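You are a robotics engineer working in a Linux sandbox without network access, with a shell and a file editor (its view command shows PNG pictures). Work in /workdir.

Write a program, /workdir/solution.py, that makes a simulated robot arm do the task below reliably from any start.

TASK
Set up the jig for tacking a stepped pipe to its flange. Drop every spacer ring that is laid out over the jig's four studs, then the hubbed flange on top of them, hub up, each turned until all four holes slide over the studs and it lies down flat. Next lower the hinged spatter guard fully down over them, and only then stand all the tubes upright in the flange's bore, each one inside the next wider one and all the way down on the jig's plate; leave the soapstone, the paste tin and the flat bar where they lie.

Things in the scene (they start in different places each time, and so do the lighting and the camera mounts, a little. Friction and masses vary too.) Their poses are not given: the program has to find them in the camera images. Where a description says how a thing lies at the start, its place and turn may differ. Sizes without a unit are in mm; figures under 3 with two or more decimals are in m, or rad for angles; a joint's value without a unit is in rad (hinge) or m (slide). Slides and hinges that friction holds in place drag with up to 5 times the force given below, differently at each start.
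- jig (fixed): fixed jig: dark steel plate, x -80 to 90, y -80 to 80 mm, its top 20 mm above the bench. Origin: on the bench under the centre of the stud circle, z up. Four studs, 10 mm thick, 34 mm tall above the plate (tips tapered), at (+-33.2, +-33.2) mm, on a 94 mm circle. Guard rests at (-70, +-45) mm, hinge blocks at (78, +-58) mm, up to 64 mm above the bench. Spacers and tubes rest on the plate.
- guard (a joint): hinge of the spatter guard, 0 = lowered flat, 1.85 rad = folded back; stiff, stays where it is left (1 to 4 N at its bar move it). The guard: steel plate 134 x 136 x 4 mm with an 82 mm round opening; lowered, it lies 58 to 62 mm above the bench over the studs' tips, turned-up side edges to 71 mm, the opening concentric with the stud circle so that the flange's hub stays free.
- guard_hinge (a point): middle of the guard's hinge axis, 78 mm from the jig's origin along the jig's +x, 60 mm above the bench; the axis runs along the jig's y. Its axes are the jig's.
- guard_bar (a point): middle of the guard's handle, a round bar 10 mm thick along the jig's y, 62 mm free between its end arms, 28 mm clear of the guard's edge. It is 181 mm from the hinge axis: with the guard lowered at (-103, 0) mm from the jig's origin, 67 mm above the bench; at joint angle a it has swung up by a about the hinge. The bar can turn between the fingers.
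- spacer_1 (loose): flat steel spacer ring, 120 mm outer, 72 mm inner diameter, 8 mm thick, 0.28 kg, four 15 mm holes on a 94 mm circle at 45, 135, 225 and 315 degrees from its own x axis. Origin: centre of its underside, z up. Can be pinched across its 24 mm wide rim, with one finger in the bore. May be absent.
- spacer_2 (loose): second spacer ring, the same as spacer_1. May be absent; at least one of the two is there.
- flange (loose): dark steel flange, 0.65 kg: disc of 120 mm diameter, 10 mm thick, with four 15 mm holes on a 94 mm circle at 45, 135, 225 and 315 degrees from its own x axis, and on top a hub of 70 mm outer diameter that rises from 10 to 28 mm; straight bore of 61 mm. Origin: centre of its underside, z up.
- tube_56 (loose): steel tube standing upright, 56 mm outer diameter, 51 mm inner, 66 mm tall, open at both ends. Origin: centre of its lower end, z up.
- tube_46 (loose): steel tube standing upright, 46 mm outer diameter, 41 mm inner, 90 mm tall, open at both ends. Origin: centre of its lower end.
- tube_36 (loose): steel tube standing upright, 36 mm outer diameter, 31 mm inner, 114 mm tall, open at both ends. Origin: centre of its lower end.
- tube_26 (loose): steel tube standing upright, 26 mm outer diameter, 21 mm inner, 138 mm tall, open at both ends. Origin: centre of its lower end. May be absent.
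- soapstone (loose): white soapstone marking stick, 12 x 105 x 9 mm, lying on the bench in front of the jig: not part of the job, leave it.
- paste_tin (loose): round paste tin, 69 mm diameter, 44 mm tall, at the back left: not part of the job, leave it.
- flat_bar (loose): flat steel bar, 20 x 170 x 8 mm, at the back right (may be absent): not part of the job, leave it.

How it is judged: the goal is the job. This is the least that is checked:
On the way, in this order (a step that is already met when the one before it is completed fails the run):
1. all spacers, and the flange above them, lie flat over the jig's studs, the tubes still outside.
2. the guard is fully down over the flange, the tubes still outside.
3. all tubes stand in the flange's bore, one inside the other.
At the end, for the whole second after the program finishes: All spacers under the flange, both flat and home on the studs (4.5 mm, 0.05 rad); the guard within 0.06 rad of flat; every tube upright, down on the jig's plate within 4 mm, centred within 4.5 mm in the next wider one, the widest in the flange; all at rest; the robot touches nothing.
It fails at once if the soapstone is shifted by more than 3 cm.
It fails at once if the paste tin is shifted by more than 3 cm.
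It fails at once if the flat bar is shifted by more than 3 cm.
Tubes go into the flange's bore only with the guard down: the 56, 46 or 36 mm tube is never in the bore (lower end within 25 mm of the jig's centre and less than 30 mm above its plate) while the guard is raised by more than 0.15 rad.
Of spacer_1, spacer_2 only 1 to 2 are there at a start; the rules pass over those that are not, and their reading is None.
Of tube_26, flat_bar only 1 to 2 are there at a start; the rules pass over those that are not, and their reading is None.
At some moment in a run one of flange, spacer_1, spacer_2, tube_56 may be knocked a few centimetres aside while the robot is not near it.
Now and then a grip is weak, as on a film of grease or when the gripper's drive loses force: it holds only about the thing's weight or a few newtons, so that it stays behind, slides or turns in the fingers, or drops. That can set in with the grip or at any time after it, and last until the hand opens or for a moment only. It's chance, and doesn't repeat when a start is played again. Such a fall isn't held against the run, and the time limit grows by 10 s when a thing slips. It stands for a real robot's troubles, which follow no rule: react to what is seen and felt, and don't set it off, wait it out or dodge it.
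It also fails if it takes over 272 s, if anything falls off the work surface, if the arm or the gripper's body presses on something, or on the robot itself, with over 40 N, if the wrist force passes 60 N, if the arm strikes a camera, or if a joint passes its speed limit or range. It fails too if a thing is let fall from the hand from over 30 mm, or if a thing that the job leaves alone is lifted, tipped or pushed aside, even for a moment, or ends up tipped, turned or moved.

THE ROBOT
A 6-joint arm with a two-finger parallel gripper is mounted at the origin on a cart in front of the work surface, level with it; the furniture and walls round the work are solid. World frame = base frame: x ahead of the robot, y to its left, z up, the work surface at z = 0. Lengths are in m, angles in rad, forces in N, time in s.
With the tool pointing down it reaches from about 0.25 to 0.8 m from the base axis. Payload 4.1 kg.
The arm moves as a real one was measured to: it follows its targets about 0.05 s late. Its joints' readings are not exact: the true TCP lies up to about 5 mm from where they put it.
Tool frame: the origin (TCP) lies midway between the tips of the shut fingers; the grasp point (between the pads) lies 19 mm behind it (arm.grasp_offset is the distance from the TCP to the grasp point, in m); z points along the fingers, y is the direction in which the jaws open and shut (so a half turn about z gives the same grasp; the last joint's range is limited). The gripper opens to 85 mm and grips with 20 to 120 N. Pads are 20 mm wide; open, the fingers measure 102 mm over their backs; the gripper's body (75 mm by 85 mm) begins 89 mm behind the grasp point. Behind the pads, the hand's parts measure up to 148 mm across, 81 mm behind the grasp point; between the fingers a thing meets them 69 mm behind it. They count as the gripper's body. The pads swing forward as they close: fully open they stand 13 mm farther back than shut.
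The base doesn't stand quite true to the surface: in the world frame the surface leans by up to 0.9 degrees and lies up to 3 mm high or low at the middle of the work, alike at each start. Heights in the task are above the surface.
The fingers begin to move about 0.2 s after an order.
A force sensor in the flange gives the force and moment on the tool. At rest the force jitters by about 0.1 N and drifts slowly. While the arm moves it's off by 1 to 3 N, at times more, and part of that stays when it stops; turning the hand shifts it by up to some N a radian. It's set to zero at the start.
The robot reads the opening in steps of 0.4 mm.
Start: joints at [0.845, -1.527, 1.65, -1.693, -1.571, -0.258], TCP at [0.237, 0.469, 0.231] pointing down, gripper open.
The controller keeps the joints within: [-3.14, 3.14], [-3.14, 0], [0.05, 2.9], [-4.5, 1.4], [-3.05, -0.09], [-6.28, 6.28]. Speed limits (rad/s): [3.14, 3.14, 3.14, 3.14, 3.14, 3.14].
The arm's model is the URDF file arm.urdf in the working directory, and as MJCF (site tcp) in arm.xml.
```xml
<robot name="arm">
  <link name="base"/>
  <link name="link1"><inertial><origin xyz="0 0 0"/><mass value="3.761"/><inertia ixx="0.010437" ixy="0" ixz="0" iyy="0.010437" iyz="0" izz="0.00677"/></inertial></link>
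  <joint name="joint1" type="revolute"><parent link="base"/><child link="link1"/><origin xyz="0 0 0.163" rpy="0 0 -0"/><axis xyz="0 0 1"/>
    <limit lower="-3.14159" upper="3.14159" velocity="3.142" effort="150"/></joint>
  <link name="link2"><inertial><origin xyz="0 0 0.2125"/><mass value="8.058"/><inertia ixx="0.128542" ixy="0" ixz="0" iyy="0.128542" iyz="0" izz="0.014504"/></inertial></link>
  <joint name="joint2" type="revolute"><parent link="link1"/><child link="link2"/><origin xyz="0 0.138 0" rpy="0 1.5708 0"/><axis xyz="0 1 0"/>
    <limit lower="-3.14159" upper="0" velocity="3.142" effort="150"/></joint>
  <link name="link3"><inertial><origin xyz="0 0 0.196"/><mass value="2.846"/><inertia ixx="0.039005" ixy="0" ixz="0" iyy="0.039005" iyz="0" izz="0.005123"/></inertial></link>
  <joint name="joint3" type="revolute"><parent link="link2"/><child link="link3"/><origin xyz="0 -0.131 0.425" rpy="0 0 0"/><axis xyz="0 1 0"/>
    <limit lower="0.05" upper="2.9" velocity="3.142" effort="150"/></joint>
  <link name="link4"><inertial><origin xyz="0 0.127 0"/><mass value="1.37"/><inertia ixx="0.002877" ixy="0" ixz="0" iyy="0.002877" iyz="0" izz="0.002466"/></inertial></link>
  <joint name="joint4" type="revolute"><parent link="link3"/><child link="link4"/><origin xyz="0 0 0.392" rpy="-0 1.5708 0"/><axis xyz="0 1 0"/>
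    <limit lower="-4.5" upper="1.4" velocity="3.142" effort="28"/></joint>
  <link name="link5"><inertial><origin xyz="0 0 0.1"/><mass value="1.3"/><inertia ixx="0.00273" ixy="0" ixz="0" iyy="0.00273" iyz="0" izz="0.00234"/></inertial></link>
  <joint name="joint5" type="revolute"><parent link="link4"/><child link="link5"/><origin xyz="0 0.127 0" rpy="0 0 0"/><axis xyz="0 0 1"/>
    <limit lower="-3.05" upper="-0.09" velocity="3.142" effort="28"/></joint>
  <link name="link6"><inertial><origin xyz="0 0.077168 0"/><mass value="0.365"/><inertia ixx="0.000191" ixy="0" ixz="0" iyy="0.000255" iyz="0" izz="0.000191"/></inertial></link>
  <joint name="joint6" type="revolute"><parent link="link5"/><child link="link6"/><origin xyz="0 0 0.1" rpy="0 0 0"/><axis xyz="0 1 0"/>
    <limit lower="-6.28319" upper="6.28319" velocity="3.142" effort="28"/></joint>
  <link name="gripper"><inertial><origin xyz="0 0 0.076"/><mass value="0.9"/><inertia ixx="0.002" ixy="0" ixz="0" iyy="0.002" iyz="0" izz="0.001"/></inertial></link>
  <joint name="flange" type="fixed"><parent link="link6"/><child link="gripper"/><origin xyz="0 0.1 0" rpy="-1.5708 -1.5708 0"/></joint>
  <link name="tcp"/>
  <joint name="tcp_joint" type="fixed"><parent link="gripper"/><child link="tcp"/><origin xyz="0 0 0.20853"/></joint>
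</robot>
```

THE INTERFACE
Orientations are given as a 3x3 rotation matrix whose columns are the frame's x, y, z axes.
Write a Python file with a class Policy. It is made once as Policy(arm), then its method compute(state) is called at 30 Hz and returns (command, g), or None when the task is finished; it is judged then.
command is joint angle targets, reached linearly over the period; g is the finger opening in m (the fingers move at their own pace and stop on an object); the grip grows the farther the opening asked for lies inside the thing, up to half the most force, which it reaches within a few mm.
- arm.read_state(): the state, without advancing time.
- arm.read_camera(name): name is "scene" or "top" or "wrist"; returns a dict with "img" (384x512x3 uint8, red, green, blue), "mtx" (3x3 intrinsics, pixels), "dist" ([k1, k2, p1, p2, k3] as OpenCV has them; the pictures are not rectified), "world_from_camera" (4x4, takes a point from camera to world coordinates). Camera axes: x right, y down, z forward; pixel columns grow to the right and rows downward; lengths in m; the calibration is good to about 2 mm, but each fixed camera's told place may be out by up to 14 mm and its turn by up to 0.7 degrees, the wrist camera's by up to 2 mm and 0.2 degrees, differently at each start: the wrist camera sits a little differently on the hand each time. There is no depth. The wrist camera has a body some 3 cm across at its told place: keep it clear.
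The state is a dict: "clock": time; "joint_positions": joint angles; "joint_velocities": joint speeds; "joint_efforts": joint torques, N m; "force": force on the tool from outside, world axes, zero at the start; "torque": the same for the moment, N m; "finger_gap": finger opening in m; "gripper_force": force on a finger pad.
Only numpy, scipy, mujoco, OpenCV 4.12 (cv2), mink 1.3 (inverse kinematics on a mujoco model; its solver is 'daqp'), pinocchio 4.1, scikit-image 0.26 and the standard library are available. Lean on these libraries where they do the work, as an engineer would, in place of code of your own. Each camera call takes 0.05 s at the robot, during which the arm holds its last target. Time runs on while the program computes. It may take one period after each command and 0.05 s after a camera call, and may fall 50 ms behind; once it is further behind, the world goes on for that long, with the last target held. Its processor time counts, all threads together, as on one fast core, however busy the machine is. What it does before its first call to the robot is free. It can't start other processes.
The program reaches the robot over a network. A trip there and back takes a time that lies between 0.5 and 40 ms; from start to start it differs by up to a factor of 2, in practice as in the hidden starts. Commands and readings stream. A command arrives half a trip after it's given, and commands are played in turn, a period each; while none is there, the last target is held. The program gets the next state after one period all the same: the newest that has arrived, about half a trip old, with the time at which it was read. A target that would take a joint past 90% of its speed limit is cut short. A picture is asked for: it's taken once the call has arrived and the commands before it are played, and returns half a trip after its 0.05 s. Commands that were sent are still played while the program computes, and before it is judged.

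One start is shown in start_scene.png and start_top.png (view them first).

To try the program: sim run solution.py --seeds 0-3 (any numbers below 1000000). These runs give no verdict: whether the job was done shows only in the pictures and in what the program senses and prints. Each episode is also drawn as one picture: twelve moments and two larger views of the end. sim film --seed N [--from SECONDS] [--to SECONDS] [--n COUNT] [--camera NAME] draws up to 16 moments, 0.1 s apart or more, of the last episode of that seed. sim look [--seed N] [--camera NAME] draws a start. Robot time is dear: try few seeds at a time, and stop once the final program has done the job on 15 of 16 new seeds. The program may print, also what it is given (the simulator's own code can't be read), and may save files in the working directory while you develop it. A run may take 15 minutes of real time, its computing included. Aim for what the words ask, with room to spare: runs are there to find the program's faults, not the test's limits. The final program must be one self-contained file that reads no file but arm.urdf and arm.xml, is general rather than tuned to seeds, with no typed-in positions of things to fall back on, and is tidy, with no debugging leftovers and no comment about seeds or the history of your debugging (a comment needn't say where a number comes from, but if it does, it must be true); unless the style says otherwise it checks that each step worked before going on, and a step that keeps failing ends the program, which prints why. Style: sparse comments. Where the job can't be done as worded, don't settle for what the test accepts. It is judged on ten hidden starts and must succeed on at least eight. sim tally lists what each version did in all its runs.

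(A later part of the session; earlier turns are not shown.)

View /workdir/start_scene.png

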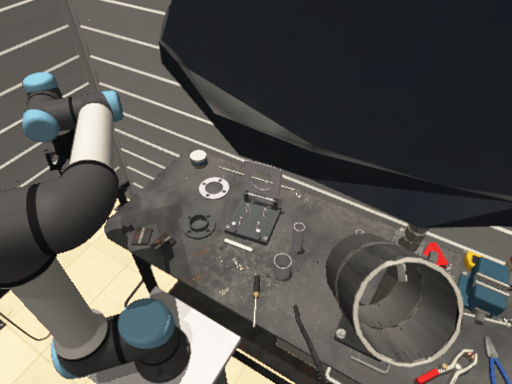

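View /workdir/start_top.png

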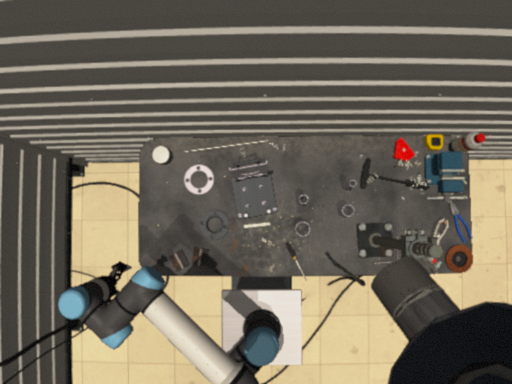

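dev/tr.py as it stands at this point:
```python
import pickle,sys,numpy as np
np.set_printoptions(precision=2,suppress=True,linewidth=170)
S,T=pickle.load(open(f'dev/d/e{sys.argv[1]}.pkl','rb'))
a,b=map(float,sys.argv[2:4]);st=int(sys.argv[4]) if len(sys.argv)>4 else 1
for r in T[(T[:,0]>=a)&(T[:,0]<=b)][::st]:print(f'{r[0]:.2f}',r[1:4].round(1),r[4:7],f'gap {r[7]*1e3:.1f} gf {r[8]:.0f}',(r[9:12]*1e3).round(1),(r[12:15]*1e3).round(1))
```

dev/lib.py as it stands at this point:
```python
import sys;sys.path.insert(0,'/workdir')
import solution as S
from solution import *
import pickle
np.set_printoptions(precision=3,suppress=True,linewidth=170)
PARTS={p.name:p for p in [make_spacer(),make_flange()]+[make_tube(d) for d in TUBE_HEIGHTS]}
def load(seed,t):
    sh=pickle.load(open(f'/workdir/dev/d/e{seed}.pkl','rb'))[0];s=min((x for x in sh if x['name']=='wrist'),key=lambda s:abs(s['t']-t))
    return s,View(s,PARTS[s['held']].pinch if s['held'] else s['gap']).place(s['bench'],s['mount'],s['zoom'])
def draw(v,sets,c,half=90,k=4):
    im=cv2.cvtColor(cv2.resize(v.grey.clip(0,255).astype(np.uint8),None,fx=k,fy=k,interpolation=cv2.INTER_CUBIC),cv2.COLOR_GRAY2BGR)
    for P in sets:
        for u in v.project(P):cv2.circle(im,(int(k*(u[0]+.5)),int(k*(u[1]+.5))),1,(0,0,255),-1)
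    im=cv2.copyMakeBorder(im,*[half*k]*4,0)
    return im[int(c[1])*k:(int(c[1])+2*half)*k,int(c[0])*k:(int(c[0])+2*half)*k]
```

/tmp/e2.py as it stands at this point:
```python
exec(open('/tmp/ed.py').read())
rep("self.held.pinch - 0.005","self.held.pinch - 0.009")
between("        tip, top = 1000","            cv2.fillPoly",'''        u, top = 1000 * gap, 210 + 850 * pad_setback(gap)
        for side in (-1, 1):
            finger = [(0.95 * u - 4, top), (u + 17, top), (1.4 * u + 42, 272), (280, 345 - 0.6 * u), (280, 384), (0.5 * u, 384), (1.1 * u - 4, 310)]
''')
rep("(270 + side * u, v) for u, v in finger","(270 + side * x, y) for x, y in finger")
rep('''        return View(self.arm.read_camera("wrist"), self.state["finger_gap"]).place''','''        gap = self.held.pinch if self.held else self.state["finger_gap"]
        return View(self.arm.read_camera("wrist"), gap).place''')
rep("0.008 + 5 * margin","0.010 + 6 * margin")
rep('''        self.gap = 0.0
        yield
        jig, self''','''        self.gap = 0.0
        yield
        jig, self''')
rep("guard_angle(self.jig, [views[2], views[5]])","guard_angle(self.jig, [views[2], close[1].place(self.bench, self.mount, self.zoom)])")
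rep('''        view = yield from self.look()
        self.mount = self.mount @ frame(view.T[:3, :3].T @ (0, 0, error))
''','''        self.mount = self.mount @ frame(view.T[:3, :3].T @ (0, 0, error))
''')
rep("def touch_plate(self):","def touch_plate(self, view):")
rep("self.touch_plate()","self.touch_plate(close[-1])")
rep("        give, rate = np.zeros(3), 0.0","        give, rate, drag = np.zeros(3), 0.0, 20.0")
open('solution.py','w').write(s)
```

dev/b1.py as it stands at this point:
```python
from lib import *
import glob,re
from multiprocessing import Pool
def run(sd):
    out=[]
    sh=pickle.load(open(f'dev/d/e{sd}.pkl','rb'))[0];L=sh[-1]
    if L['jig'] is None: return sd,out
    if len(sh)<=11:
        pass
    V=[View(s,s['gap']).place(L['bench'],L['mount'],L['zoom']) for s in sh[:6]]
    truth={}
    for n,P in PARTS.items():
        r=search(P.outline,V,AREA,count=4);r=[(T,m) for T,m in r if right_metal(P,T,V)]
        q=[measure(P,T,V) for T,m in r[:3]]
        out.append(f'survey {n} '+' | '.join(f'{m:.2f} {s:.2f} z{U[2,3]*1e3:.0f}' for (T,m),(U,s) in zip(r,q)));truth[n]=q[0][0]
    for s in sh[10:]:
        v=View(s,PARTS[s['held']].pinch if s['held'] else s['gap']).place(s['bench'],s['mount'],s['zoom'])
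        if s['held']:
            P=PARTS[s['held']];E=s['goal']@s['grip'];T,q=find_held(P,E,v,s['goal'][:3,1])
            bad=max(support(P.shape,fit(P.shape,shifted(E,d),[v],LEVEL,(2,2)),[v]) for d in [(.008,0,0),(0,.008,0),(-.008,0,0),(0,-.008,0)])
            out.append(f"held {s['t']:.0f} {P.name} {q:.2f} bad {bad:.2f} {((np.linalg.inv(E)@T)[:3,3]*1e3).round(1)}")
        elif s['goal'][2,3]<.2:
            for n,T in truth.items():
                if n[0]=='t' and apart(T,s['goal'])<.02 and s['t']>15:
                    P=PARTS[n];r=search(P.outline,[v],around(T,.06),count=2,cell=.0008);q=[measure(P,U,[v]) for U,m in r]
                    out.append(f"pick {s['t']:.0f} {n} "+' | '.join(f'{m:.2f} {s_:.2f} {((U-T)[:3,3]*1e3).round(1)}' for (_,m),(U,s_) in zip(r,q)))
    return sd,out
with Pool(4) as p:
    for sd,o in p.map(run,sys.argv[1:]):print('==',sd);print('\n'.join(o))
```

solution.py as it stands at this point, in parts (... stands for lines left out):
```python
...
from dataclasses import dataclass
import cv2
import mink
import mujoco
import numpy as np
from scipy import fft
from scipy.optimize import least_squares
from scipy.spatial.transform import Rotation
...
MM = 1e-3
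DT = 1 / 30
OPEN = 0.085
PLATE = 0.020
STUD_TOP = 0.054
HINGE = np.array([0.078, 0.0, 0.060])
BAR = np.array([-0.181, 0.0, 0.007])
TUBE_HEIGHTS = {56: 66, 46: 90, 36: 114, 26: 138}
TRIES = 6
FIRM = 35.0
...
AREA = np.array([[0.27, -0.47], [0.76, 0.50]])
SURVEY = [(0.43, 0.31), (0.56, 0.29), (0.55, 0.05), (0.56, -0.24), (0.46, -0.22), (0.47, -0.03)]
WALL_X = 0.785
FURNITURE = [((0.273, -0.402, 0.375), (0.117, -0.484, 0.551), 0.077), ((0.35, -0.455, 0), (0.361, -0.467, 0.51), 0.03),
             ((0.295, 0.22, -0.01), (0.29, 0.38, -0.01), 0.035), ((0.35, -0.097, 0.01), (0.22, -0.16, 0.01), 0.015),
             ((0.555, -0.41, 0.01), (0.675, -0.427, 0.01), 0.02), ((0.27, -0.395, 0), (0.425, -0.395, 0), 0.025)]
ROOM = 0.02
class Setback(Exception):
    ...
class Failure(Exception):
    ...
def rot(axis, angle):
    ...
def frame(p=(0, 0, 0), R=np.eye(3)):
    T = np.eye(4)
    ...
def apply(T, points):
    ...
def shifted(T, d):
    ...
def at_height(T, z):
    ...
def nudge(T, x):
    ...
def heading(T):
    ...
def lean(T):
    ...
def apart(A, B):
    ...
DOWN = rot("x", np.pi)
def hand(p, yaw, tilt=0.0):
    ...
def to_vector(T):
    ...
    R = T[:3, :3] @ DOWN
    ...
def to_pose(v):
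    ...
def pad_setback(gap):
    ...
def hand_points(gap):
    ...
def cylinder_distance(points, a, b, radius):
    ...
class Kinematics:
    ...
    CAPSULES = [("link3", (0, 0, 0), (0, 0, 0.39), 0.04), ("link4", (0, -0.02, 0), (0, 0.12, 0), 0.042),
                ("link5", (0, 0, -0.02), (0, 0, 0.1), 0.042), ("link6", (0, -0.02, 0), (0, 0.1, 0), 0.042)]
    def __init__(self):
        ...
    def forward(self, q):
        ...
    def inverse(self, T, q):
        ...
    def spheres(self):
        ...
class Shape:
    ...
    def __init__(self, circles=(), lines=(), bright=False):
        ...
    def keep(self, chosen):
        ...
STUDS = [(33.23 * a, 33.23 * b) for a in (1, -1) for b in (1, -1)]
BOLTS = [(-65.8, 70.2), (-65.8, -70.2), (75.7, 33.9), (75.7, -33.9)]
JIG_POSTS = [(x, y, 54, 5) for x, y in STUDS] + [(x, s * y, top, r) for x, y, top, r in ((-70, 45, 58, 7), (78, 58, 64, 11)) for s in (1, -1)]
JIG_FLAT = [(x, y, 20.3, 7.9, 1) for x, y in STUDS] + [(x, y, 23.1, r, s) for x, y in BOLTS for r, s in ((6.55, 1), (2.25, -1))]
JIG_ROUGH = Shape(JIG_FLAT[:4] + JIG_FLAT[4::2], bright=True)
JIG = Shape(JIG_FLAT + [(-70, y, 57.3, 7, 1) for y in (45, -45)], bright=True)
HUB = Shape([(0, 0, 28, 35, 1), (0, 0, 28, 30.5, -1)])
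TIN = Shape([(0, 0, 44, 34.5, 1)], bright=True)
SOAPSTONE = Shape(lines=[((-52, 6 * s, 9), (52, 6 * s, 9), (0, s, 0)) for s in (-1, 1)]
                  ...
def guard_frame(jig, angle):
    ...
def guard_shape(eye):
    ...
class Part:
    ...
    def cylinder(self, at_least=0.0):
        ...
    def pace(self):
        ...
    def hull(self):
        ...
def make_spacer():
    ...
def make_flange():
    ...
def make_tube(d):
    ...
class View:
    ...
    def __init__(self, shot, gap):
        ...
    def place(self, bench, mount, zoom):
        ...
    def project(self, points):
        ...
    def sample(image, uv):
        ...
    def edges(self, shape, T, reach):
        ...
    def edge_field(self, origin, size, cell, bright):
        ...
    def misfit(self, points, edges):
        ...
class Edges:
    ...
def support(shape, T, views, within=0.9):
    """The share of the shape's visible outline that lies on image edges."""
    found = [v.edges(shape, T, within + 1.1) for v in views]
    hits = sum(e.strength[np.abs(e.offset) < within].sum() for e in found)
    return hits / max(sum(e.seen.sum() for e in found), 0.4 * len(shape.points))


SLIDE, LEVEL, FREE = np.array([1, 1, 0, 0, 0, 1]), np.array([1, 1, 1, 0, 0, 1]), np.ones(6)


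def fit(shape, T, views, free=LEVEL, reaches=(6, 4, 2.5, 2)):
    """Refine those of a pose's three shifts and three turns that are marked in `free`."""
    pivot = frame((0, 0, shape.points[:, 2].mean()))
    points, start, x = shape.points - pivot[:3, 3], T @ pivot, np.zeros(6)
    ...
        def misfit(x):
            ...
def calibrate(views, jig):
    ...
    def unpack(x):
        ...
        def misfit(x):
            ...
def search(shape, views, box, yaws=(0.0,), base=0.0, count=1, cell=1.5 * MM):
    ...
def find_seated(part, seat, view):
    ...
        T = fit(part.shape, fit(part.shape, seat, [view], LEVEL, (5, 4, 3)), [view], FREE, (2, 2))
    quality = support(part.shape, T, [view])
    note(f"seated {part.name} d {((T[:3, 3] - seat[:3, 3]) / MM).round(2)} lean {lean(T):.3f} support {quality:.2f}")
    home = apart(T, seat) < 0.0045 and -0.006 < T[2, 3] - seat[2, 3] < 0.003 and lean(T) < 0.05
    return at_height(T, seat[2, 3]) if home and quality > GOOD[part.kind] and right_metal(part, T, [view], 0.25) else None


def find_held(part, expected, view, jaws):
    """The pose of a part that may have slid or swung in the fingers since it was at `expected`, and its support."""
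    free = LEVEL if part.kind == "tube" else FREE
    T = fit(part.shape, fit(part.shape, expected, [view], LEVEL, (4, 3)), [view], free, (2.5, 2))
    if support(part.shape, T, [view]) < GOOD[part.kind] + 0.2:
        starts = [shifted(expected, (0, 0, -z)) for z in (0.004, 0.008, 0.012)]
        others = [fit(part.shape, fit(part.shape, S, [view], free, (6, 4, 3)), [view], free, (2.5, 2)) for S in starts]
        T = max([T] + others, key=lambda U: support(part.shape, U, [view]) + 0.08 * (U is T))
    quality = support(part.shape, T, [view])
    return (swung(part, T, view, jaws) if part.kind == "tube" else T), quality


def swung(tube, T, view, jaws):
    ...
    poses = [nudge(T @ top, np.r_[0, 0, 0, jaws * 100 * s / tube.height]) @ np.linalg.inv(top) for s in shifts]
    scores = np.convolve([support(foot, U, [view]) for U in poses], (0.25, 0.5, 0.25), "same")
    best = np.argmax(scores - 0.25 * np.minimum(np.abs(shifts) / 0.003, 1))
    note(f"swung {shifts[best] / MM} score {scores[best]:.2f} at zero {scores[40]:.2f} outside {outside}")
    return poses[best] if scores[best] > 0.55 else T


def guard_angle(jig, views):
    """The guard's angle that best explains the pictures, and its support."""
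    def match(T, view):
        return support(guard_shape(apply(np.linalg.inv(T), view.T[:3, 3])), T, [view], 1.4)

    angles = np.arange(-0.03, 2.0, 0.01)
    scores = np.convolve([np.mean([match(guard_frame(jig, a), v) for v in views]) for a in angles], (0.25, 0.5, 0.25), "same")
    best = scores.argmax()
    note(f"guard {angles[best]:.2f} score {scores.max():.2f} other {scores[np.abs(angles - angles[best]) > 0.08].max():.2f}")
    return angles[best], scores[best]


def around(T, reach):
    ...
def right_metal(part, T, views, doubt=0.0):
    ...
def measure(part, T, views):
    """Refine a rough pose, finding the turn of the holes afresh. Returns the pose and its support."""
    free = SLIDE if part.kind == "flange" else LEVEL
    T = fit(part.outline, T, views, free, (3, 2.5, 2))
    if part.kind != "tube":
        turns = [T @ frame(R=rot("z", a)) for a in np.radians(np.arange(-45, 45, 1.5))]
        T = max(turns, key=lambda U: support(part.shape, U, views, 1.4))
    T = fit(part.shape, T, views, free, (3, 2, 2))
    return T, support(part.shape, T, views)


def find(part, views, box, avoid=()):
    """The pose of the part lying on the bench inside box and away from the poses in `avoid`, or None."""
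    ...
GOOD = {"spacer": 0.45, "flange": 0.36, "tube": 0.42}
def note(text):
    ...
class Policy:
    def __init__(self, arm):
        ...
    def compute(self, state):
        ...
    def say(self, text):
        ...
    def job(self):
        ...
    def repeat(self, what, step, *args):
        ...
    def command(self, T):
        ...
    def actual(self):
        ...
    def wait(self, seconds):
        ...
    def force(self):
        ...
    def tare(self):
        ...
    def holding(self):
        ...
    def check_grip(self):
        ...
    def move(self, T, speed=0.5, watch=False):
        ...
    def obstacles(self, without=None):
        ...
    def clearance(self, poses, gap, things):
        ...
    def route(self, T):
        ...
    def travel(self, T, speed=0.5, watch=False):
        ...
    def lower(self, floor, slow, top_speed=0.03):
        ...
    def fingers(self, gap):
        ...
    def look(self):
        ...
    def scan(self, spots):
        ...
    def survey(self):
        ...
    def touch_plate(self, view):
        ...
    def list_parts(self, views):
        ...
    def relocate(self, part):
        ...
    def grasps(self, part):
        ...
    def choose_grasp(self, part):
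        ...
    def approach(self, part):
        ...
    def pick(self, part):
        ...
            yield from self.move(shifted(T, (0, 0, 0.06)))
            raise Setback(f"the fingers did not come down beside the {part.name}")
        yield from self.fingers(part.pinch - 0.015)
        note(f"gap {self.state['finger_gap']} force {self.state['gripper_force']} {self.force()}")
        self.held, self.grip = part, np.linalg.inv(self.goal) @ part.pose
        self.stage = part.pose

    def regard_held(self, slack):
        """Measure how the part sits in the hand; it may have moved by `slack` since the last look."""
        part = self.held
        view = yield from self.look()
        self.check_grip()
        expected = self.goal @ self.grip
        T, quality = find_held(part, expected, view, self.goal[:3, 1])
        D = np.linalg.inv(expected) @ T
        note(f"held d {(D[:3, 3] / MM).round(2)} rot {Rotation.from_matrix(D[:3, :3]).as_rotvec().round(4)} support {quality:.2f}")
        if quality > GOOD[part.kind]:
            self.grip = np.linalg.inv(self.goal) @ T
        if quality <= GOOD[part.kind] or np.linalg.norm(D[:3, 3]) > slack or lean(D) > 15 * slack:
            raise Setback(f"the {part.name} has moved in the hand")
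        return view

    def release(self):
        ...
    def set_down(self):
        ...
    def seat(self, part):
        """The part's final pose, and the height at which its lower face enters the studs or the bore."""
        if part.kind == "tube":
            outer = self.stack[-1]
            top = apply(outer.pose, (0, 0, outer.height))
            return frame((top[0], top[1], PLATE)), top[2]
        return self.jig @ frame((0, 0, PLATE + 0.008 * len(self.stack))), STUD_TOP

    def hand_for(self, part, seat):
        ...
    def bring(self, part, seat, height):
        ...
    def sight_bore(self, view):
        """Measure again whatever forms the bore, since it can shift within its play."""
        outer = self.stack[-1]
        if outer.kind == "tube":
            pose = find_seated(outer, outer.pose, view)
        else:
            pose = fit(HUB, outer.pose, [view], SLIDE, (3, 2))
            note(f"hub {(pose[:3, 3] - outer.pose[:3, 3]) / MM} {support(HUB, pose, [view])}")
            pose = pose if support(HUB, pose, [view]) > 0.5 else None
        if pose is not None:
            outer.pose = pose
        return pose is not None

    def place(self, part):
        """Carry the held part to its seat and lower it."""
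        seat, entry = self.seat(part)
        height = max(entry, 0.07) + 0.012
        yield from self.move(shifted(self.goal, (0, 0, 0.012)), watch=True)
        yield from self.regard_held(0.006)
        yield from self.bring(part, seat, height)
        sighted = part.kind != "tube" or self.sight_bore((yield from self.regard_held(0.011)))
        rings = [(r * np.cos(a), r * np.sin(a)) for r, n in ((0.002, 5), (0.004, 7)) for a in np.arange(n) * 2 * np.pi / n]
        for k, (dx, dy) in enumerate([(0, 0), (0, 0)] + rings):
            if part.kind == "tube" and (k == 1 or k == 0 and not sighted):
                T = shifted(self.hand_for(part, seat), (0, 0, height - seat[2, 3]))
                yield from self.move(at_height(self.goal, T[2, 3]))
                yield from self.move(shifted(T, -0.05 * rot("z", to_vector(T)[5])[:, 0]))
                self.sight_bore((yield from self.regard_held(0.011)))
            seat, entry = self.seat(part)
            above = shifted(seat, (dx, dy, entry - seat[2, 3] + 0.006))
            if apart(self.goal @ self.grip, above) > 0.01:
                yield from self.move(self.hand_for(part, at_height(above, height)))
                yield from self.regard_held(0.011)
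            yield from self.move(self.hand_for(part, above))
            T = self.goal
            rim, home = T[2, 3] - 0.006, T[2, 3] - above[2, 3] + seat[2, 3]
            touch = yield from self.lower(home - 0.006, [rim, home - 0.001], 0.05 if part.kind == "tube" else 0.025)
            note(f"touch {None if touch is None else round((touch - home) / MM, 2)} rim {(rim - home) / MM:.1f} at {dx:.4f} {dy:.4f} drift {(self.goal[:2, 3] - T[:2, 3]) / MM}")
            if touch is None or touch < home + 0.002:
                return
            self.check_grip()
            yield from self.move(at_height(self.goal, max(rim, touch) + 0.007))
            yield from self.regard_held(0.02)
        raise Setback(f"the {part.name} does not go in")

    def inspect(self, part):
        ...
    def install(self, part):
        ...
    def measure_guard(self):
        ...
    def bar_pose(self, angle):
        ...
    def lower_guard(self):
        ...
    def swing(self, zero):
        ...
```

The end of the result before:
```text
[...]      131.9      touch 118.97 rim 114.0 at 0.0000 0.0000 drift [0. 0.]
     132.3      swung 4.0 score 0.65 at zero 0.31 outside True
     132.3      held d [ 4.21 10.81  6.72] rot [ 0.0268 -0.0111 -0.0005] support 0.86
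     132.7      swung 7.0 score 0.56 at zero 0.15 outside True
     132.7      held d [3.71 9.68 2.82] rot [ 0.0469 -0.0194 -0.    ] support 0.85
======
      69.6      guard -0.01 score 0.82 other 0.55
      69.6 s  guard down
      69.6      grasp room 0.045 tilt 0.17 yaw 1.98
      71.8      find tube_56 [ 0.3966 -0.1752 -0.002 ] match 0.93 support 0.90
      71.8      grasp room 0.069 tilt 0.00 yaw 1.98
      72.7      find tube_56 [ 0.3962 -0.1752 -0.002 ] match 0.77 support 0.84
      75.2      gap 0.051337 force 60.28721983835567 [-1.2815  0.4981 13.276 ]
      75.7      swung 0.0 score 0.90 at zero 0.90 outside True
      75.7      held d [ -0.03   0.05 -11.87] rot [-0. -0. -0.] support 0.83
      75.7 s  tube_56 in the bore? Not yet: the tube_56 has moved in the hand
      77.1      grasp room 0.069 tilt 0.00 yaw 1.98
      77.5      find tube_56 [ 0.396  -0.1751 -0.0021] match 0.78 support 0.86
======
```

```bash
cd /workdir; python dev/tr.py 16 88.0 88.6 2; echo; python dev/tr.py 16 93.4 94 2; echo; python dev/tr.py 16 98.6 99.2 2; echo; python dev/tr.py 13 35.8 38.6 2; cat > /tmp/e8.py <<'E'
exec(open('/tmp/ed.py').read())
between("def find_held(","def guard_angle(",'''def find_held(part, expected, view, free):
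    """The pose of a part that may have slid in the fingers since it was at `expected`, and its support."""
    T = fit(part.shape, fit(part.shape, expected, [view], free * LEVEL, (4, 3)), [view], free, (2.5, 2))
    if support(part.shape, T, [view]) < GOOD[part.kind] + 0.35:
        starts = [shifted(expected, (0, 0, -z)) for z in (0.004, 0.008, 0.012)]
        others = [fit(part.shape, S, [view], free, (5, 4, 3, 2, 2)) for S in starts]
        T = max([T] + others, key=lambda U: support(part.shape, U, [view]) + 0.08 * (U is T))
    return T, support(part.shape, T, [view])


def fit_foot(tube, T, view, jaws):
    """Refine a held tube's pose by its lower end, allowing that it may have swung about the axis of the jaws."""
    eye = apply(np.linalg.inv(T), view.T[:3, 3])[:2]
    r, h = tube.radius / MM - 0.25, tube.height / MM
    foot, whole = Shape([(0, 0, 0, r, 1)]), Shape([(0, 0, 0, r, 1), (0, 0, h, r, 1), (0, 0, h, r - 2.5, -1)])
    for shape in (foot, whole):
        shape.keep((shape.normals[:, :2] @ eye > 0.3 * np.linalg.norm(eye)) | (shape.points[:, 2] > 0))
    U = fit(whole, T, [view], LEVEL, (2.5, 2, 1.5))
    note(f"foot {((U - T)[:3, 3] / MM).round(2)} support {support(foot, U, [view]):.2f} from {support(foot, T, [view]):.2f}")
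    if support(foot, U, [view]) > 0.45:
        return U
    top = frame((0, 0, tube.height))
    swings = [nudge(T @ top, np.r_[0, 0, 0, jaws * a]) @ np.linalg.inv(top) for a in np.arange(-15, 15, 0.4)]
    U = max(swings, key=lambda S: support(foot, S, [view]))
    note(f"SWUNG {((U - T)[:3, 3] / MM).round(2)} support {support(foot, U, [view]):.2f}")
    return U if support(foot, U, [view]) > 0.75 else T


''')
rep("SLIDE, LEVEL, FREE = np.array([1, 1, 0, 0, 0, 1]), np.array([1, 1, 1, 0, 0, 1]), np.ones(6)","SINK, SLIDE, LEVEL, FREE = np.array([[0, 0, 1, 0, 0, 0], [1, 1, 0, 0, 0, 1], [1, 1, 1, 0, 0, 1], [1] * 6])")
rep("def regard_held(self, slack):","def regard_held(self, slack, over_bore=False):")
rep('''        T, quality = find_held(part, expected, view, self.goal[:3, 1])
''','''        if part.kind != "tube":
            T, quality = find_held(part, expected, view, FREE)
        elif over_bore:
            # The bore's rim could be taken for the tube's lower end, so look only for a slide along its axis.
            T, quality = find_held(part, expected, view, SINK)
        else:
            T, quality = find_held(part, expected, view, LEVEL)
            T = fit_foot(part, T, view, self.goal[:3, 1])
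''')
rep('''at_height(above, height)))
                yield from self.regard_held(0.011)''','''at_height(above, height)))
                yield from self.regard_held(0.011, over_bore=True)''')
rep("regard_held(0.02)","regard_held(0.02, over_bore=True)")
rep('''        outer = self.stack[-1]
        if outer.kind == "tube":''','''        outer = self.stack[-1]
        if view.edges(outer.outline if outer.kind == "tube" else HUB, outer.pose, 4).seen.mean() < 0.9:
            return False
        if outer.kind == "tube":''')
open('solution.py','w').write(s)
E
python /tmp/e8.py
cat > dev/b2.py <<'E'
from lib import *
S.note=lambda t:print('    ',t)
for sd in sys.argv[1:]:
    sh=pickle.load(open(f'dev/d/e{sd}.pkl','rb'))[0];print('==',sd);g=None;n=0
    for s in sh[10:]:
        if not(s['held'] or '').startswith('tube'):g=None;n=0;continue
        n+=1
        P=PARTS[s['held']];v=View(s,P.pinch).place(s['bench'],s['mount'],s['zoom'])
        if g is None:g=s['grip']
        if n>4:continue
        E=s['goal']@g;over=apart(E,s['jig'])<.02
        T,q=find_held(P,E,v,SINK if over else LEVEL)
        S.note=lambda t:N.append(t);N=[]
        if not over:T=fit_foot(P,T,v,s['goal'][:3,1])
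        print(f"{s['t']:.0f} {P.name} tilt {lean(s['goal']):.2f} over {int(over)} {q:.2f}",((T-E)[:3,3]*1e3).round(1),*N);g=np.linalg.inv(s['goal'])@T
E
python dev/b2.py 12 17 3 7 15
```

```text
88.02 [-2.1 -0.2 13. ] [ 0.    0.46 -0.1 ] gap 33.7 gf 32 [ 561.1 -341.8   94.7] [ 561.2 -342.    94.8]
88.08 [-2.2  0.2  7.1] [ 0.13  0.18 -0.09] gap 31.6 gf 61 [ 561.1 -341.8   94.7] [ 561.3 -342.    95.3]
88.15 [-2.4 -0.   6.9] [ 0.13  0.18 -0.09] gap 31.6 gf 61 [ 561.1 -341.8   94.7] [ 561.3 -342.    95.3]
88.22 [-2.1 -0.2  6.2] [ 0.01  0.05 -0.08] gap 31.6 gf 61 [ 561.1 -341.8   97.1] [ 561.3 -342.1   95.3]
88.28 [-1.7 -0.2 -1.5] [ 0.14 -0.26 -0.06] gap 35.2 gf 12 [ 561.1 -341.8  103.9] [ 561.1 -341.8   95.5]
88.35 [-1.9  0.1 -1.4] [ 0.22 -0.18 -0.08] gap 35.2 gf 9 [ 561.1 -341.8  106.5] [ 560.8 -341.6   99.6]
88.42 [-1.7 -0.3  1.1] [ 0.16 -0.12 -0.06] gap 34.5 gf 11 [ 561.1 -341.8  106.7] [ 561.2 -341.9  105.3]
88.48 [-2.5 -0.6 -0.4] [ 0.22 -0.15 -0.07] gap 34.1 gf 13 [ 561.1 -341.8  106.7] [ 561.2 -341.9  106.9]
88.55 [-2.2 -0.3  1.3] [ 0.11 -0.12 -0.06] gap 34.1 gf 13 [ 561.1 -341.8  106.7] [ 561.2 -341.9  106.9]

93.40 [-2.1 -0.1  0.9] [ 0.15 -0.14 -0.07] gap 38.4 gf 0 [ 561.4 -341.5   95.4] [ 561.4 -341.5   95.4]
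93.47 [-2.1 -0.   5.5] [ 0.22  0.14 -0.09] gap 31.2 gf 61 [ 561.4 -341.5   95.4] [ 561.6 -341.7   96. ]
93.53 [-2.4 -0.   6.3] [ 0.15  0.19 -0.09] gap 31.2 gf 61 [ 561.4 -341.5   95.4] [ 561.6 -341.7   96. ]
93.60 [-2.3 -0.1  6.6] [ 0.15  0.18 -0.09] gap 31.2 gf 61 [ 561.4 -341.5   95.8] [ 561.6 -341.7   96. ]
93.67 [-1.4 -0.8  3. ] [-0.13 -0.29 -0.02] gap 31.2 gf 61 [ 561.4 -341.5  101.1] [ 561.6 -341.7   96. ]
93.73 [-1.7 -0.4 -1.7] [ 0.12 -0.28 -0.04] gap 34.8 gf 8 [ 561.4 -341.5  106.6] [ 561.1 -341.3   97.6]
93.80 [-1.8  0.7  1. ] [ 0.22 -0.1  -0.07] gap 35.2 gf 4 [ 561.4 -341.5  107.4] [ 561.2 -341.4  103.6]
93.87 [-1.7 -0.1  1.2] [ 0.22 -0.09 -0.07] gap 35.2 gf 3 [ 561.4 -341.5  107.4] [ 561.5 -341.6  107.4]
93.93 [-2.  -0.2  1. ] [ 0.21 -0.05 -0.06] gap 35.2 gf 3 [ 561.4 -341.5  107.4] [ 561.5 -341.6  107.7]
94.00 [-1.9 -0.3  0.9] [ 0.2  -0.07 -0.07] gap 34.8 gf 4 [ 561.4 -341.5  107.4] [ 561.4 -341.5  107.5]

98.62 [-2.4  0.2  5.3] [ 0.22  0.13 -0.1 ] gap 31.2 gf 61 [ 560.9 -341.3   94.9] [ 561.1 -341.5   95.5]
98.68 [-2.4  0.   6.1] [ 0.15  0.17 -0.09] gap 31.2 gf 61 [ 560.9 -341.3   94.9] [ 561.1 -341.4   95.5]
98.75 [-2.3  0.2  6.2] [ 0.17  0.17 -0.1 ] gap 31.2 gf 61 [ 560.9 -341.3   95.3] [ 561.1 -341.4   95.5]
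98.82 [-1.8 -0.3  3.7] [ 0.09 -0.04 -0.07] gap 31.2 gf 61 [ 560.9 -341.3  100.6] [ 561.1 -341.4   95.5]
98.88 [-2.2 -0.2 -3.6] [ 0.32 -0.25 -0.07] gap 31.2 gf 60 [ 560.9 -341.3  106.3] [ 560.7 -341.    97.1]
98.95 [-1.8  0.2 -1.1] [ 0.26 -0.22 -0.06] gap 31.2 gf 60 [ 560.9 -341.3  106.9] [ 560.7 -341.   102.9]
99.02 [-0.9 -0.4 -0.6] [ 0.21 -0.26 -0.04] gap 31.2 gf 60 [ 560.9 -341.3  106.9] [ 561.1 -341.3  106.8]
99.08 [-1.7 -0.3 -2.5] [ 0.26 -0.24 -0.06] gap 31.2 gf 60 [ 560.9 -341.3  106.9] [ 561.  -341.2  107. ]
99.15 [-1.5 -0.6 -2.2] [ 0.25 -0.25 -0.05] gap 31.2 gf 60 [ 560.9 -341.3  107.3] [ 560.8 -341.1  106.7]

35.81 [ 2.7 -3.4  0.1] [-0.02 -0.01 -0.02] gap 38.1 gf 0 [447.9 222.5   0.4] [447.8 222.5  -0.4]
35.88 [ 2.4 -3.4  0.6] [-0.01 -0.03 -0.02] gap 38.1 gf 0 [447.9 222.5   0.4] [447.9 222.5   0.4]
35.94 [ 2.6 -3.5 -0. ] [-0.01 -0.02 -0.04] gap 38.1 gf 0 [447.9 222.5   0.4] [447.9 222.5   0.5]
36.01 [ 2.4 -3.8 -0.1] [-0.01 -0.02 -0.03] gap 38.1 gf 0 [447.9 222.5   0.4] [447.9 222.5   0.4]
36.08 [ 2.8 -3.8 -0.2] [-0.01 -0.03 -0.04] gap 32.0 gf 0 [447.9 222.5   0.4] [447.9 222.5   0.4]
36.14 [-0.6 -3.7 13.9] [0.14 0.97 0.03] gap 22.6 gf 30 [447.9 222.5   0.4] [448.1 222.6   0.6]
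36.21 [ 1.3 -3.7  9. ] [-0.01  0.52 -0.03] gap 20.1 gf 56 [447.9 222.5   0.4] [448.3 222.6   0.9]
36.27 [ 1.5 -3.1  8.8] [-0.01  0.51 -0.04] gap 20.1 gf 56 [447.9 222.5   0.4] [448.3 222.6   0.9]
36.34 [ 2.7 -3.   6.1] [ 0.05 -0.06  0.02] gap 20.1 gf 61 [447.9 222.5   2.8] [448.4 222.6   0.9]
36.41 [ 2.9 -2.8 -2.4] [ 0.01 -0.11 -0.02] gap 24.4 gf 10 [447.9 222.5   9.1] [447.7 222.5   1.4]
36.48 [ 2.8 -2.6 -1.4] [ 0.12 -0.07 -0.03] gap 24.1 gf 10 [447.9 222.5  11.8] [447.6 222.4   6.2]
36.54 [ 3.3 -3.5  0.7] [ 0.   -0.04 -0.03] gap 11.1 gf 0 [447.9 222.5  12.3] [448.  222.5  10.9]
36.61 [ 2.4 -3.6  0.1] [ 0.   -0.   -0.04] gap 9.0 gf 0 [447.9 222.5  12.3] [448.1 222.6  12.4]
36.67 [ 2.4 -3.5  0. ] [-0.01 -0.01 -0.04] gap 9.0 gf 0 [447.9 222.5  12.3] [448.  222.5  12.4]
36.74 [ 1.9 -3.6 -0.3] [-0.01 -0.   -0.04] gap 9.0 gf 0 [447.9 222.5  12.3] [447.9 222.5  12.3]
36.81 [ 2.3 -3.4 -0.2] [-0.01 -0.01 -0.03] gap 10.4 gf 0 [447.9 222.5  12.3] [447.9 222.5  12.3]
36.88 [ 2.3 -3.7 -0.2] [-0.02 -0.01 -0.04] gap 19.7 gf 0 [447.9 222.5  12.3] [447.9 222.5  12.3]
36.94 [ 2.4 -3.5 -0.3] [-0.01 -0.01 -0.04] gap 29.8 gf 0 [447.9 222.5  12.3] [447.9 222.5  12.3]
37.01 [ 2.4 -3.6 -0.2] [-0.01 -0.   -0.04] gap 37.7 gf 0 [447.9 222.5  12.3] [447.9 222.5  12.3]
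37.08 [ 2.3 -3.5 -0.2] [-0.02 -0.01 -0.04] gap 38.1 gf 0 [447.9 222.5  12.3] [447.9 222.5  12.3]
37.14 [ 2.5 -3.9 -0.1] [-0.   -0.   -0.04] gap 38.1 gf 0 [447.9 222.5  12.5] [447.9 222.5  12.3]
37.21 [ 2.3 -3.6 -0.7] [-0.   -0.02 -0.03] gap 38.1 gf 0 [447.9 222.5  17.3] [447.8 222.5  12.3]
37.27 [ 2.4 -3.5 -1.4] [-0.01 -0.02 -0.03] gap 38.1 gf 0 [447.9 222.5  28.2] [447.5 222.4  14.6]
37.34 [ 2.9 -3.5 -1.4] [-0.01 -0.02 -0.02] gap 38.1 gf 0 [447.9 222.5  39.9] [447.4 222.4  22.8]
37.41 [ 2.5 -4.  -0.1] [-0.01  0.   -0.02] gap 38.1 gf 0 [447.9 222.5  46.4] [447.7 222.5  34.8]
37.48 [ 2.1 -4.   1.4] [-0.02 -0.01 -0.03] gap 38.1 gf 0 [447.9 222.5  47.3] [448.2 222.6  44.3]
37.54 [ 2.6 -3.   0.6] [-0.   -0.03 -0.03] gap 38.1 gf 0 [447.9 222.5  49. ] [448.4 222.6  47.6]
37.61 [ 2.3 -3.2 -1.2] [ 0.   -0.03 -0.03] gap 38.1 gf 0 [447.9 222.5  57.1] [447.9 222.5  48.2]
37.67 [ 2.5 -3.8 -2. ] [-0.01 -0.02 -0.04] gap 38.1 gf 0 [447.9 222.5  69.7] [447.4 222.4  53. ]
37.74 [ 2.3 -3.1 -1.5] [-0.01 -0.01 -0.02] gap 38.1 gf 0 [447.9 222.5  80.4] [447.5 222.4  63.8]
37.81 [ 2.4 -3.7  1.2] [-0.01 -0.01 -0.04] gap 38.1 gf 0 [447.9 222.5  84.8] [447.9 222.5  76.1]
37.88 [ 1.9 -3.1  1.8] [-0.01 -0.01 -0.02] gap 38.1 gf 0 [447.9 222.5  85. ] [448.3 222.6  83.8]
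37.94 [ 2.7 -3.2  0.1] [-0.01 -0.   -0.02] gap 38.1 gf 0 [447.9 222.5  85. ] [448.2 222.6  85.5]
38.01 [ 2.7 -3.3 -0.3] [-0.02 -0.   -0.02] gap 38.1 gf 0 [447.9 222.5  85. ] [448.  222.5  85.2]
38.14 [ 2.5 -3.  -0.1] [-0.01 -0.01 -0.02] gap 38.1 gf 0 [447.9 222.5  83.6] [447.9 222.5  85. ]
38.21 [ 2.3 -3.5  0.8] [-0.01  0.02 -0.03] gap 38.1 gf 0 [447.8 222.5  76.2] [448.  222.5  84.5]
38.27 [ 2.2 -4.   2.2] [-0.02 -0.01 -0.04] gap 38.1 gf 0 [447.7 222.5  62.2] [448.3 222.6  80. ]
38.34 [ 2.3 -3.6  2.2] [-0.02 -0.01 -0.03] gap 38.1 gf 0 [447.6 222.4  45.2] [448.4 222.7  69. ]
38.41 [ 2.6 -4.2  0.5] [-0.03 -0.03 -0.03] gap 38.1 gf 0 [447.5 222.4  30. ] [448.1 222.6  52.9]
38.48 [ 2.3 -3.3 -0.3] [-0.01 -0.03 -0.03] gap 38.1 gf 0 [447.5 222.4  20.7] [447.5 222.4  36.2]
38.54 [ 2.4 -3.3 -0.5] [-0.02 -0.04 -0.02] gap 38.1 gf 0 [447.4 222.4  18. ] [447.  222.3  23.8]
== 12
76 tube_56 tilt 0.00 over 0 0.87 [-0.  -0.2 -1.5] foot [ 0.13  0.02 -0.28] support 0.95 from 0.95
78 tube_56 tilt 0.00 over 0 0.99 [-0.1 -0.1 -0.2] foot [-0.08 -0.16 -0.29] support 0.92 from 0.90
79 tube_56 tilt 0.01 over 1 0.83 [ 0.   0.  -0.3]
88 tube_46 tilt 0.00 over 0 0.91 [ 0.1  0.2 -0.8] foot [0.19 0.13 0.61] support 0.95 from 0.93
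91 tube_46 tilt 0.01 over 0 0.98 [-0.4  1.3  3. ] foot [-0.21  1.29  3.31] support 0.73 from 0.88
91 tube_46 tilt 0.01 over 1 0.52 [ 0.   0.  -0.7]
101 tube_36 tilt 0.17 over 0 0.69 [-0.3 -1.2 -2.8] foot [0.05 0.2  0.38] support 0.81 from 0.79
106 tube_36 tilt 0.17 over 0 0.81 [ 0.1 -0.2 -0.2] foot [-0.05  0.09  0.19] support 0.93 from 0.93
106 tube_36 tilt 0.17 over 0 1.00 [ 0.2 -0.7 -1.6] foot [ 0.08 -0.33 -0.49] support 0.99 from 0.96
107 tube_36 tilt 0.17 over 1 0.99 [0. 0. 0.]
129 tube_36 tilt 0.00 over 0 0.99 [-0.1  0.  -1.1] foot [ 0.04  0.01 -0.01] support 0.83 from 0.80
130 tube_36 tilt 0.00 over 0 0.99 [ 0.1 -0.1 -0.1] foot [ 0.05  0.   -0.01] support 0.91 from 0.90
131 tube_36 tilt 0.00 over 1 0.99 [ 0.   0.  -0.2]
141 tube_26 tilt 0.17 over 0 0.61 [ 0.  -2.3 -5.6] foot [0.33 0.42 0.69] support 0.77 from 0.63
147 tube_26 tilt 0.17 over 0 0.59 [ 0. -2. -5.] foot [ 0.23 -0.3  -0.47] support 0.72 from 0.67
152 tube_26 tilt 0.17 over 0 0.87 [-0.1 -0.2 -0.4] foot [-0.01  0.6   0.98] support 0.92 from 0.66
152 tube_26 tilt 0.17 over 1 0.92 [ 0.   0.  -0.3]
154 tube_26 tilt 0.24 over 1 0.97 [ 0. -0.  0.]
== 17
77 tube_56 tilt 0.17 over 0 0.98 [ 0.1  0.1 -1.6] foot [0.02 0.01 0.04] support 0.43 from 0.45 SWUNG [ 5.23 -2.18  0.24] support 0.60
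79 tube_56 tilt 0.17 over 0 0.98 [-0.1  0.1 -2.8] foot [ 0.   -0.01  0.02] support 0.47 from 0.47
80 tube_56 tilt 0.18 over 1 0.87 [ 0.   0.  -0.3]
90 tube_46 tilt 0.00 over 0 0.89 [0.1 0.3 0.4] foot [ 0.04 -0.05 -0.1 ] support 0.70 from 0.64
92 tube_46 tilt 0.00 over 0 0.94 [-0.4 -0.3 -1.1] foot [0.02 0.   0.12] support 0.58 from 0.57
93 tube_46 tilt 0.00 over 1 0.95 [ 0.   0.  -0.2]
102 tube_36 tilt 0.17 over 0 0.86 [ -0.1  -0.3 -11.5] foot [-0.   -0.06 -0.04] support 0.59 from 0.59
107 tube_36 tilt 0.17 over 0 0.81 [-0.1 -0.  -0.5] foot [-0.03 -0.04 -0.04] support 0.77 from 0.78
110 tube_36 tilt 0.17 over 0 0.88 [0.2 0.5 1. ] foot [-0.    0.03  0.05] support 0.77 from 0.77
111 tube_36 tilt 0.17 over 1 0.96 [ 0.   0.  -0.1]
121 tube_26 tilt 0.34 over 0 0.81 [ 0.  -0.2 -0.9] foot [-0.5  -1.87 -2.05] support 0.98 from 0.23
126 tube_26 tilt 0.33 over 0 0.90 [-0.2 -0.6 -0.7] foot [-0.09 -0.17 -0.18] support 0.51 from 0.45
127 tube_26 tilt 0.33 over 0 0.93 [0.1 0.2 0.1] foot [-0.24 -1.13 -1.2 ] support 0.87 from 0.59
128 tube_26 tilt 0.34 over 1 0.90 [ 0.  0. -0.]
== 3
76 tube_56 tilt 0.00 over 0 0.83 [  0.   0. -12.] foot [ 0.07 -0.04 -0.17] support 0.96 from 0.96
80 tube_56 tilt 0.00 over 0 0.80 [-0.  -0.1 -1. ] foot [ 0.04 -0.03 -0.14] support 0.99 from 0.99
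83 tube_56 tilt 0.00 over 0 0.79 [-0.1 -0.   0.1] foot [-0.   -0.09 -0.23] support 0.98 from 0.98
84 tube_56 tilt 0.00 over 0 0.68 [-0.  -0.  -0.2] foot [-0.11 -0.31 -0.55] support 0.91 from 0.85
84 tube_56 tilt 0.01 over 1 0.74 [ 0.   0.  -0.1]
93 tube_46 tilt 0.17 over 0 0.59 [-0.2 -0.  -1.5] foot [-0.1  -0.55 -0.7 ] support 0.99 from 0.75
96 tube_46 tilt 0.16 over 0 0.85 [-0.1 -0.4 -1.2] foot [-0.   -0.16 -0.21] support 0.84 from 0.83
97 tube_46 tilt 0.17 over 0 0.87 [-0.   0.1 -0.1] foot [-0.03 -0.21 -0.28] support 0.53 from 0.51
98 tube_46 tilt 0.17 over 1 0.81 [0.  0.  0.2]
107 tube_36 tilt 0.00 over 0 0.74 [-0.1  0.1 -1.3] foot [-0.02 -0.23 -0.51] support 0.99 from 0.99
113 tube_36 tilt 0.00 over 0 0.72 [ 0.1 -0.   0. ] foot [ 0.2  -0.26 -0.71] support 0.98 from 0.98
114 tube_36 tilt 0.00 over 1 0.74 [0. 0. 0.]
124 tube_26 tilt 0.00 over 0 0.79 [ 0.3 -0.7 -2.9] foot [ 0.53 -0.64 -1.84] support 0.99 from 0.59
126 tube_26 tilt 0.00 over 0 0.81 [ 0.1 -0.2 -0.6] foot [ 0.42 -0.67 -1.8 ] support 0.98 from 0.69
127 tube_26 tilt 0.00 over 1 0.77 [ 0.   0.  -0.2]
== 7
80 tube_56 tilt 0.34 over 0 0.85 [ 0.2 -0.4 -0.8] foot [ 0.07 -0.05 -0.07] support 0.58 from 0.59
84 tube_56 tilt 0.34 over 0 0.98 [-0.2 -0.3 -0.2] foot [-0.   -0.08 -0.07] support 0.84 from 0.81
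85 tube_56 tilt 0.34 over 0 0.98 [ 0.   0.  -0.1] foot [-0.03 -0.1  -0.11] support 0.82 from 0.82
86 tube_56 tilt 0.33 over 1 0.96 [0.  0.  0.1]
95 tube_46 tilt 0.17 over 0 0.96 [-0.1  0.7  0.6] foot [-0.04 -0.18 -0.26] support 0.95 from 0.95
97 tube_46 tilt 0.17 over 0 0.96 [-0.2 -0.4 -0.6] foot [-0.11 -0.14 -0.24] support 0.87 from 0.85
98 tube_46 tilt 0.17 over 0 0.96 [-0.  -0.  -0.1] foot [-0.14 -0.22 -0.36] support 0.72 from 0.72
99 tube_46 tilt 0.16 over 1 0.97 [ 0.   0.  -0.1]
108 tube_36 tilt 0.00 over 0 0.81 [-0.   0.3 -1.3] foot [-0.2  -0.29 -0.81] support 0.93 from 0.90
111 tube_36 tilt 0.00 over 0 0.83 [ 0.   0.2 -0. ] foot [ 0.03 -0.17 -0.43] support 0.89 from 0.92
112 tube_36 tilt 0.00 over 1 0.84 [ 0.   0.  -0.1]
121 tube_26 tilt 0.00 over 0 0.85 [-0.2 -0.2 -1.2] foot [ 0.   -0.37 -0.92] support 0.95 from 0.94
126 tube_26 tilt 0.00 over 0 0.82 [0.1 0.1 0.2] foot [ 0.09 -0.31 -0.87] support 0.96 from 0.96
126 tube_26 tilt 0.00 over 1 0.86 [ 0.   0.  -0.1]
== 15
83 tube_56 tilt 0.17 over 0 0.85 [-0.3 -0.1 -0.8] foot [0.05 0.   0.04] support 0.80 from 0.78
88 tube_56 tilt 0.17 over 0 0.92 [ 0.   0.1 -0.1] foot [ 0.06 -0.01 -0.04] support 0.91 from 0.91
88 tube_56 tilt 0.17 over 1 0.92 [ 0.   0.  -0.2]
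97 tube_46 tilt 0.00 over 0 0.97 [-0.1 -0.1 -0.4] foot [0.03 0.03 0.  ] support 0.93 from 0.93
100 tube_46 tilt 0.00 over 0 0.95 [-0.1 -0.1 -0. ] foot [ 0.01 -0.13 -0.2 ] support 0.86 from 0.91
101 tube_46 tilt 0.00 over 1 0.95 [ 0.   0.  -0.2]
110 tube_36 tilt 0.00 over 0 0.95 [ 0.   0.5 -1.2] foot [ 0.04 -0.    0.07] support 0.70 from 0.70
112 tube_36 tilt 0.00 over 0 0.96 [ 0.1 -0.1 -0.4] foot [0.03 0.01 0.02] support 0.97 from 0.97
113 tube_36 tilt 0.00 over 1 0.94 [ 0.   0.  -1.1]
115 tube_36 tilt 0.06 over 1 0.91 [ 0.   0.  -0.5]
```

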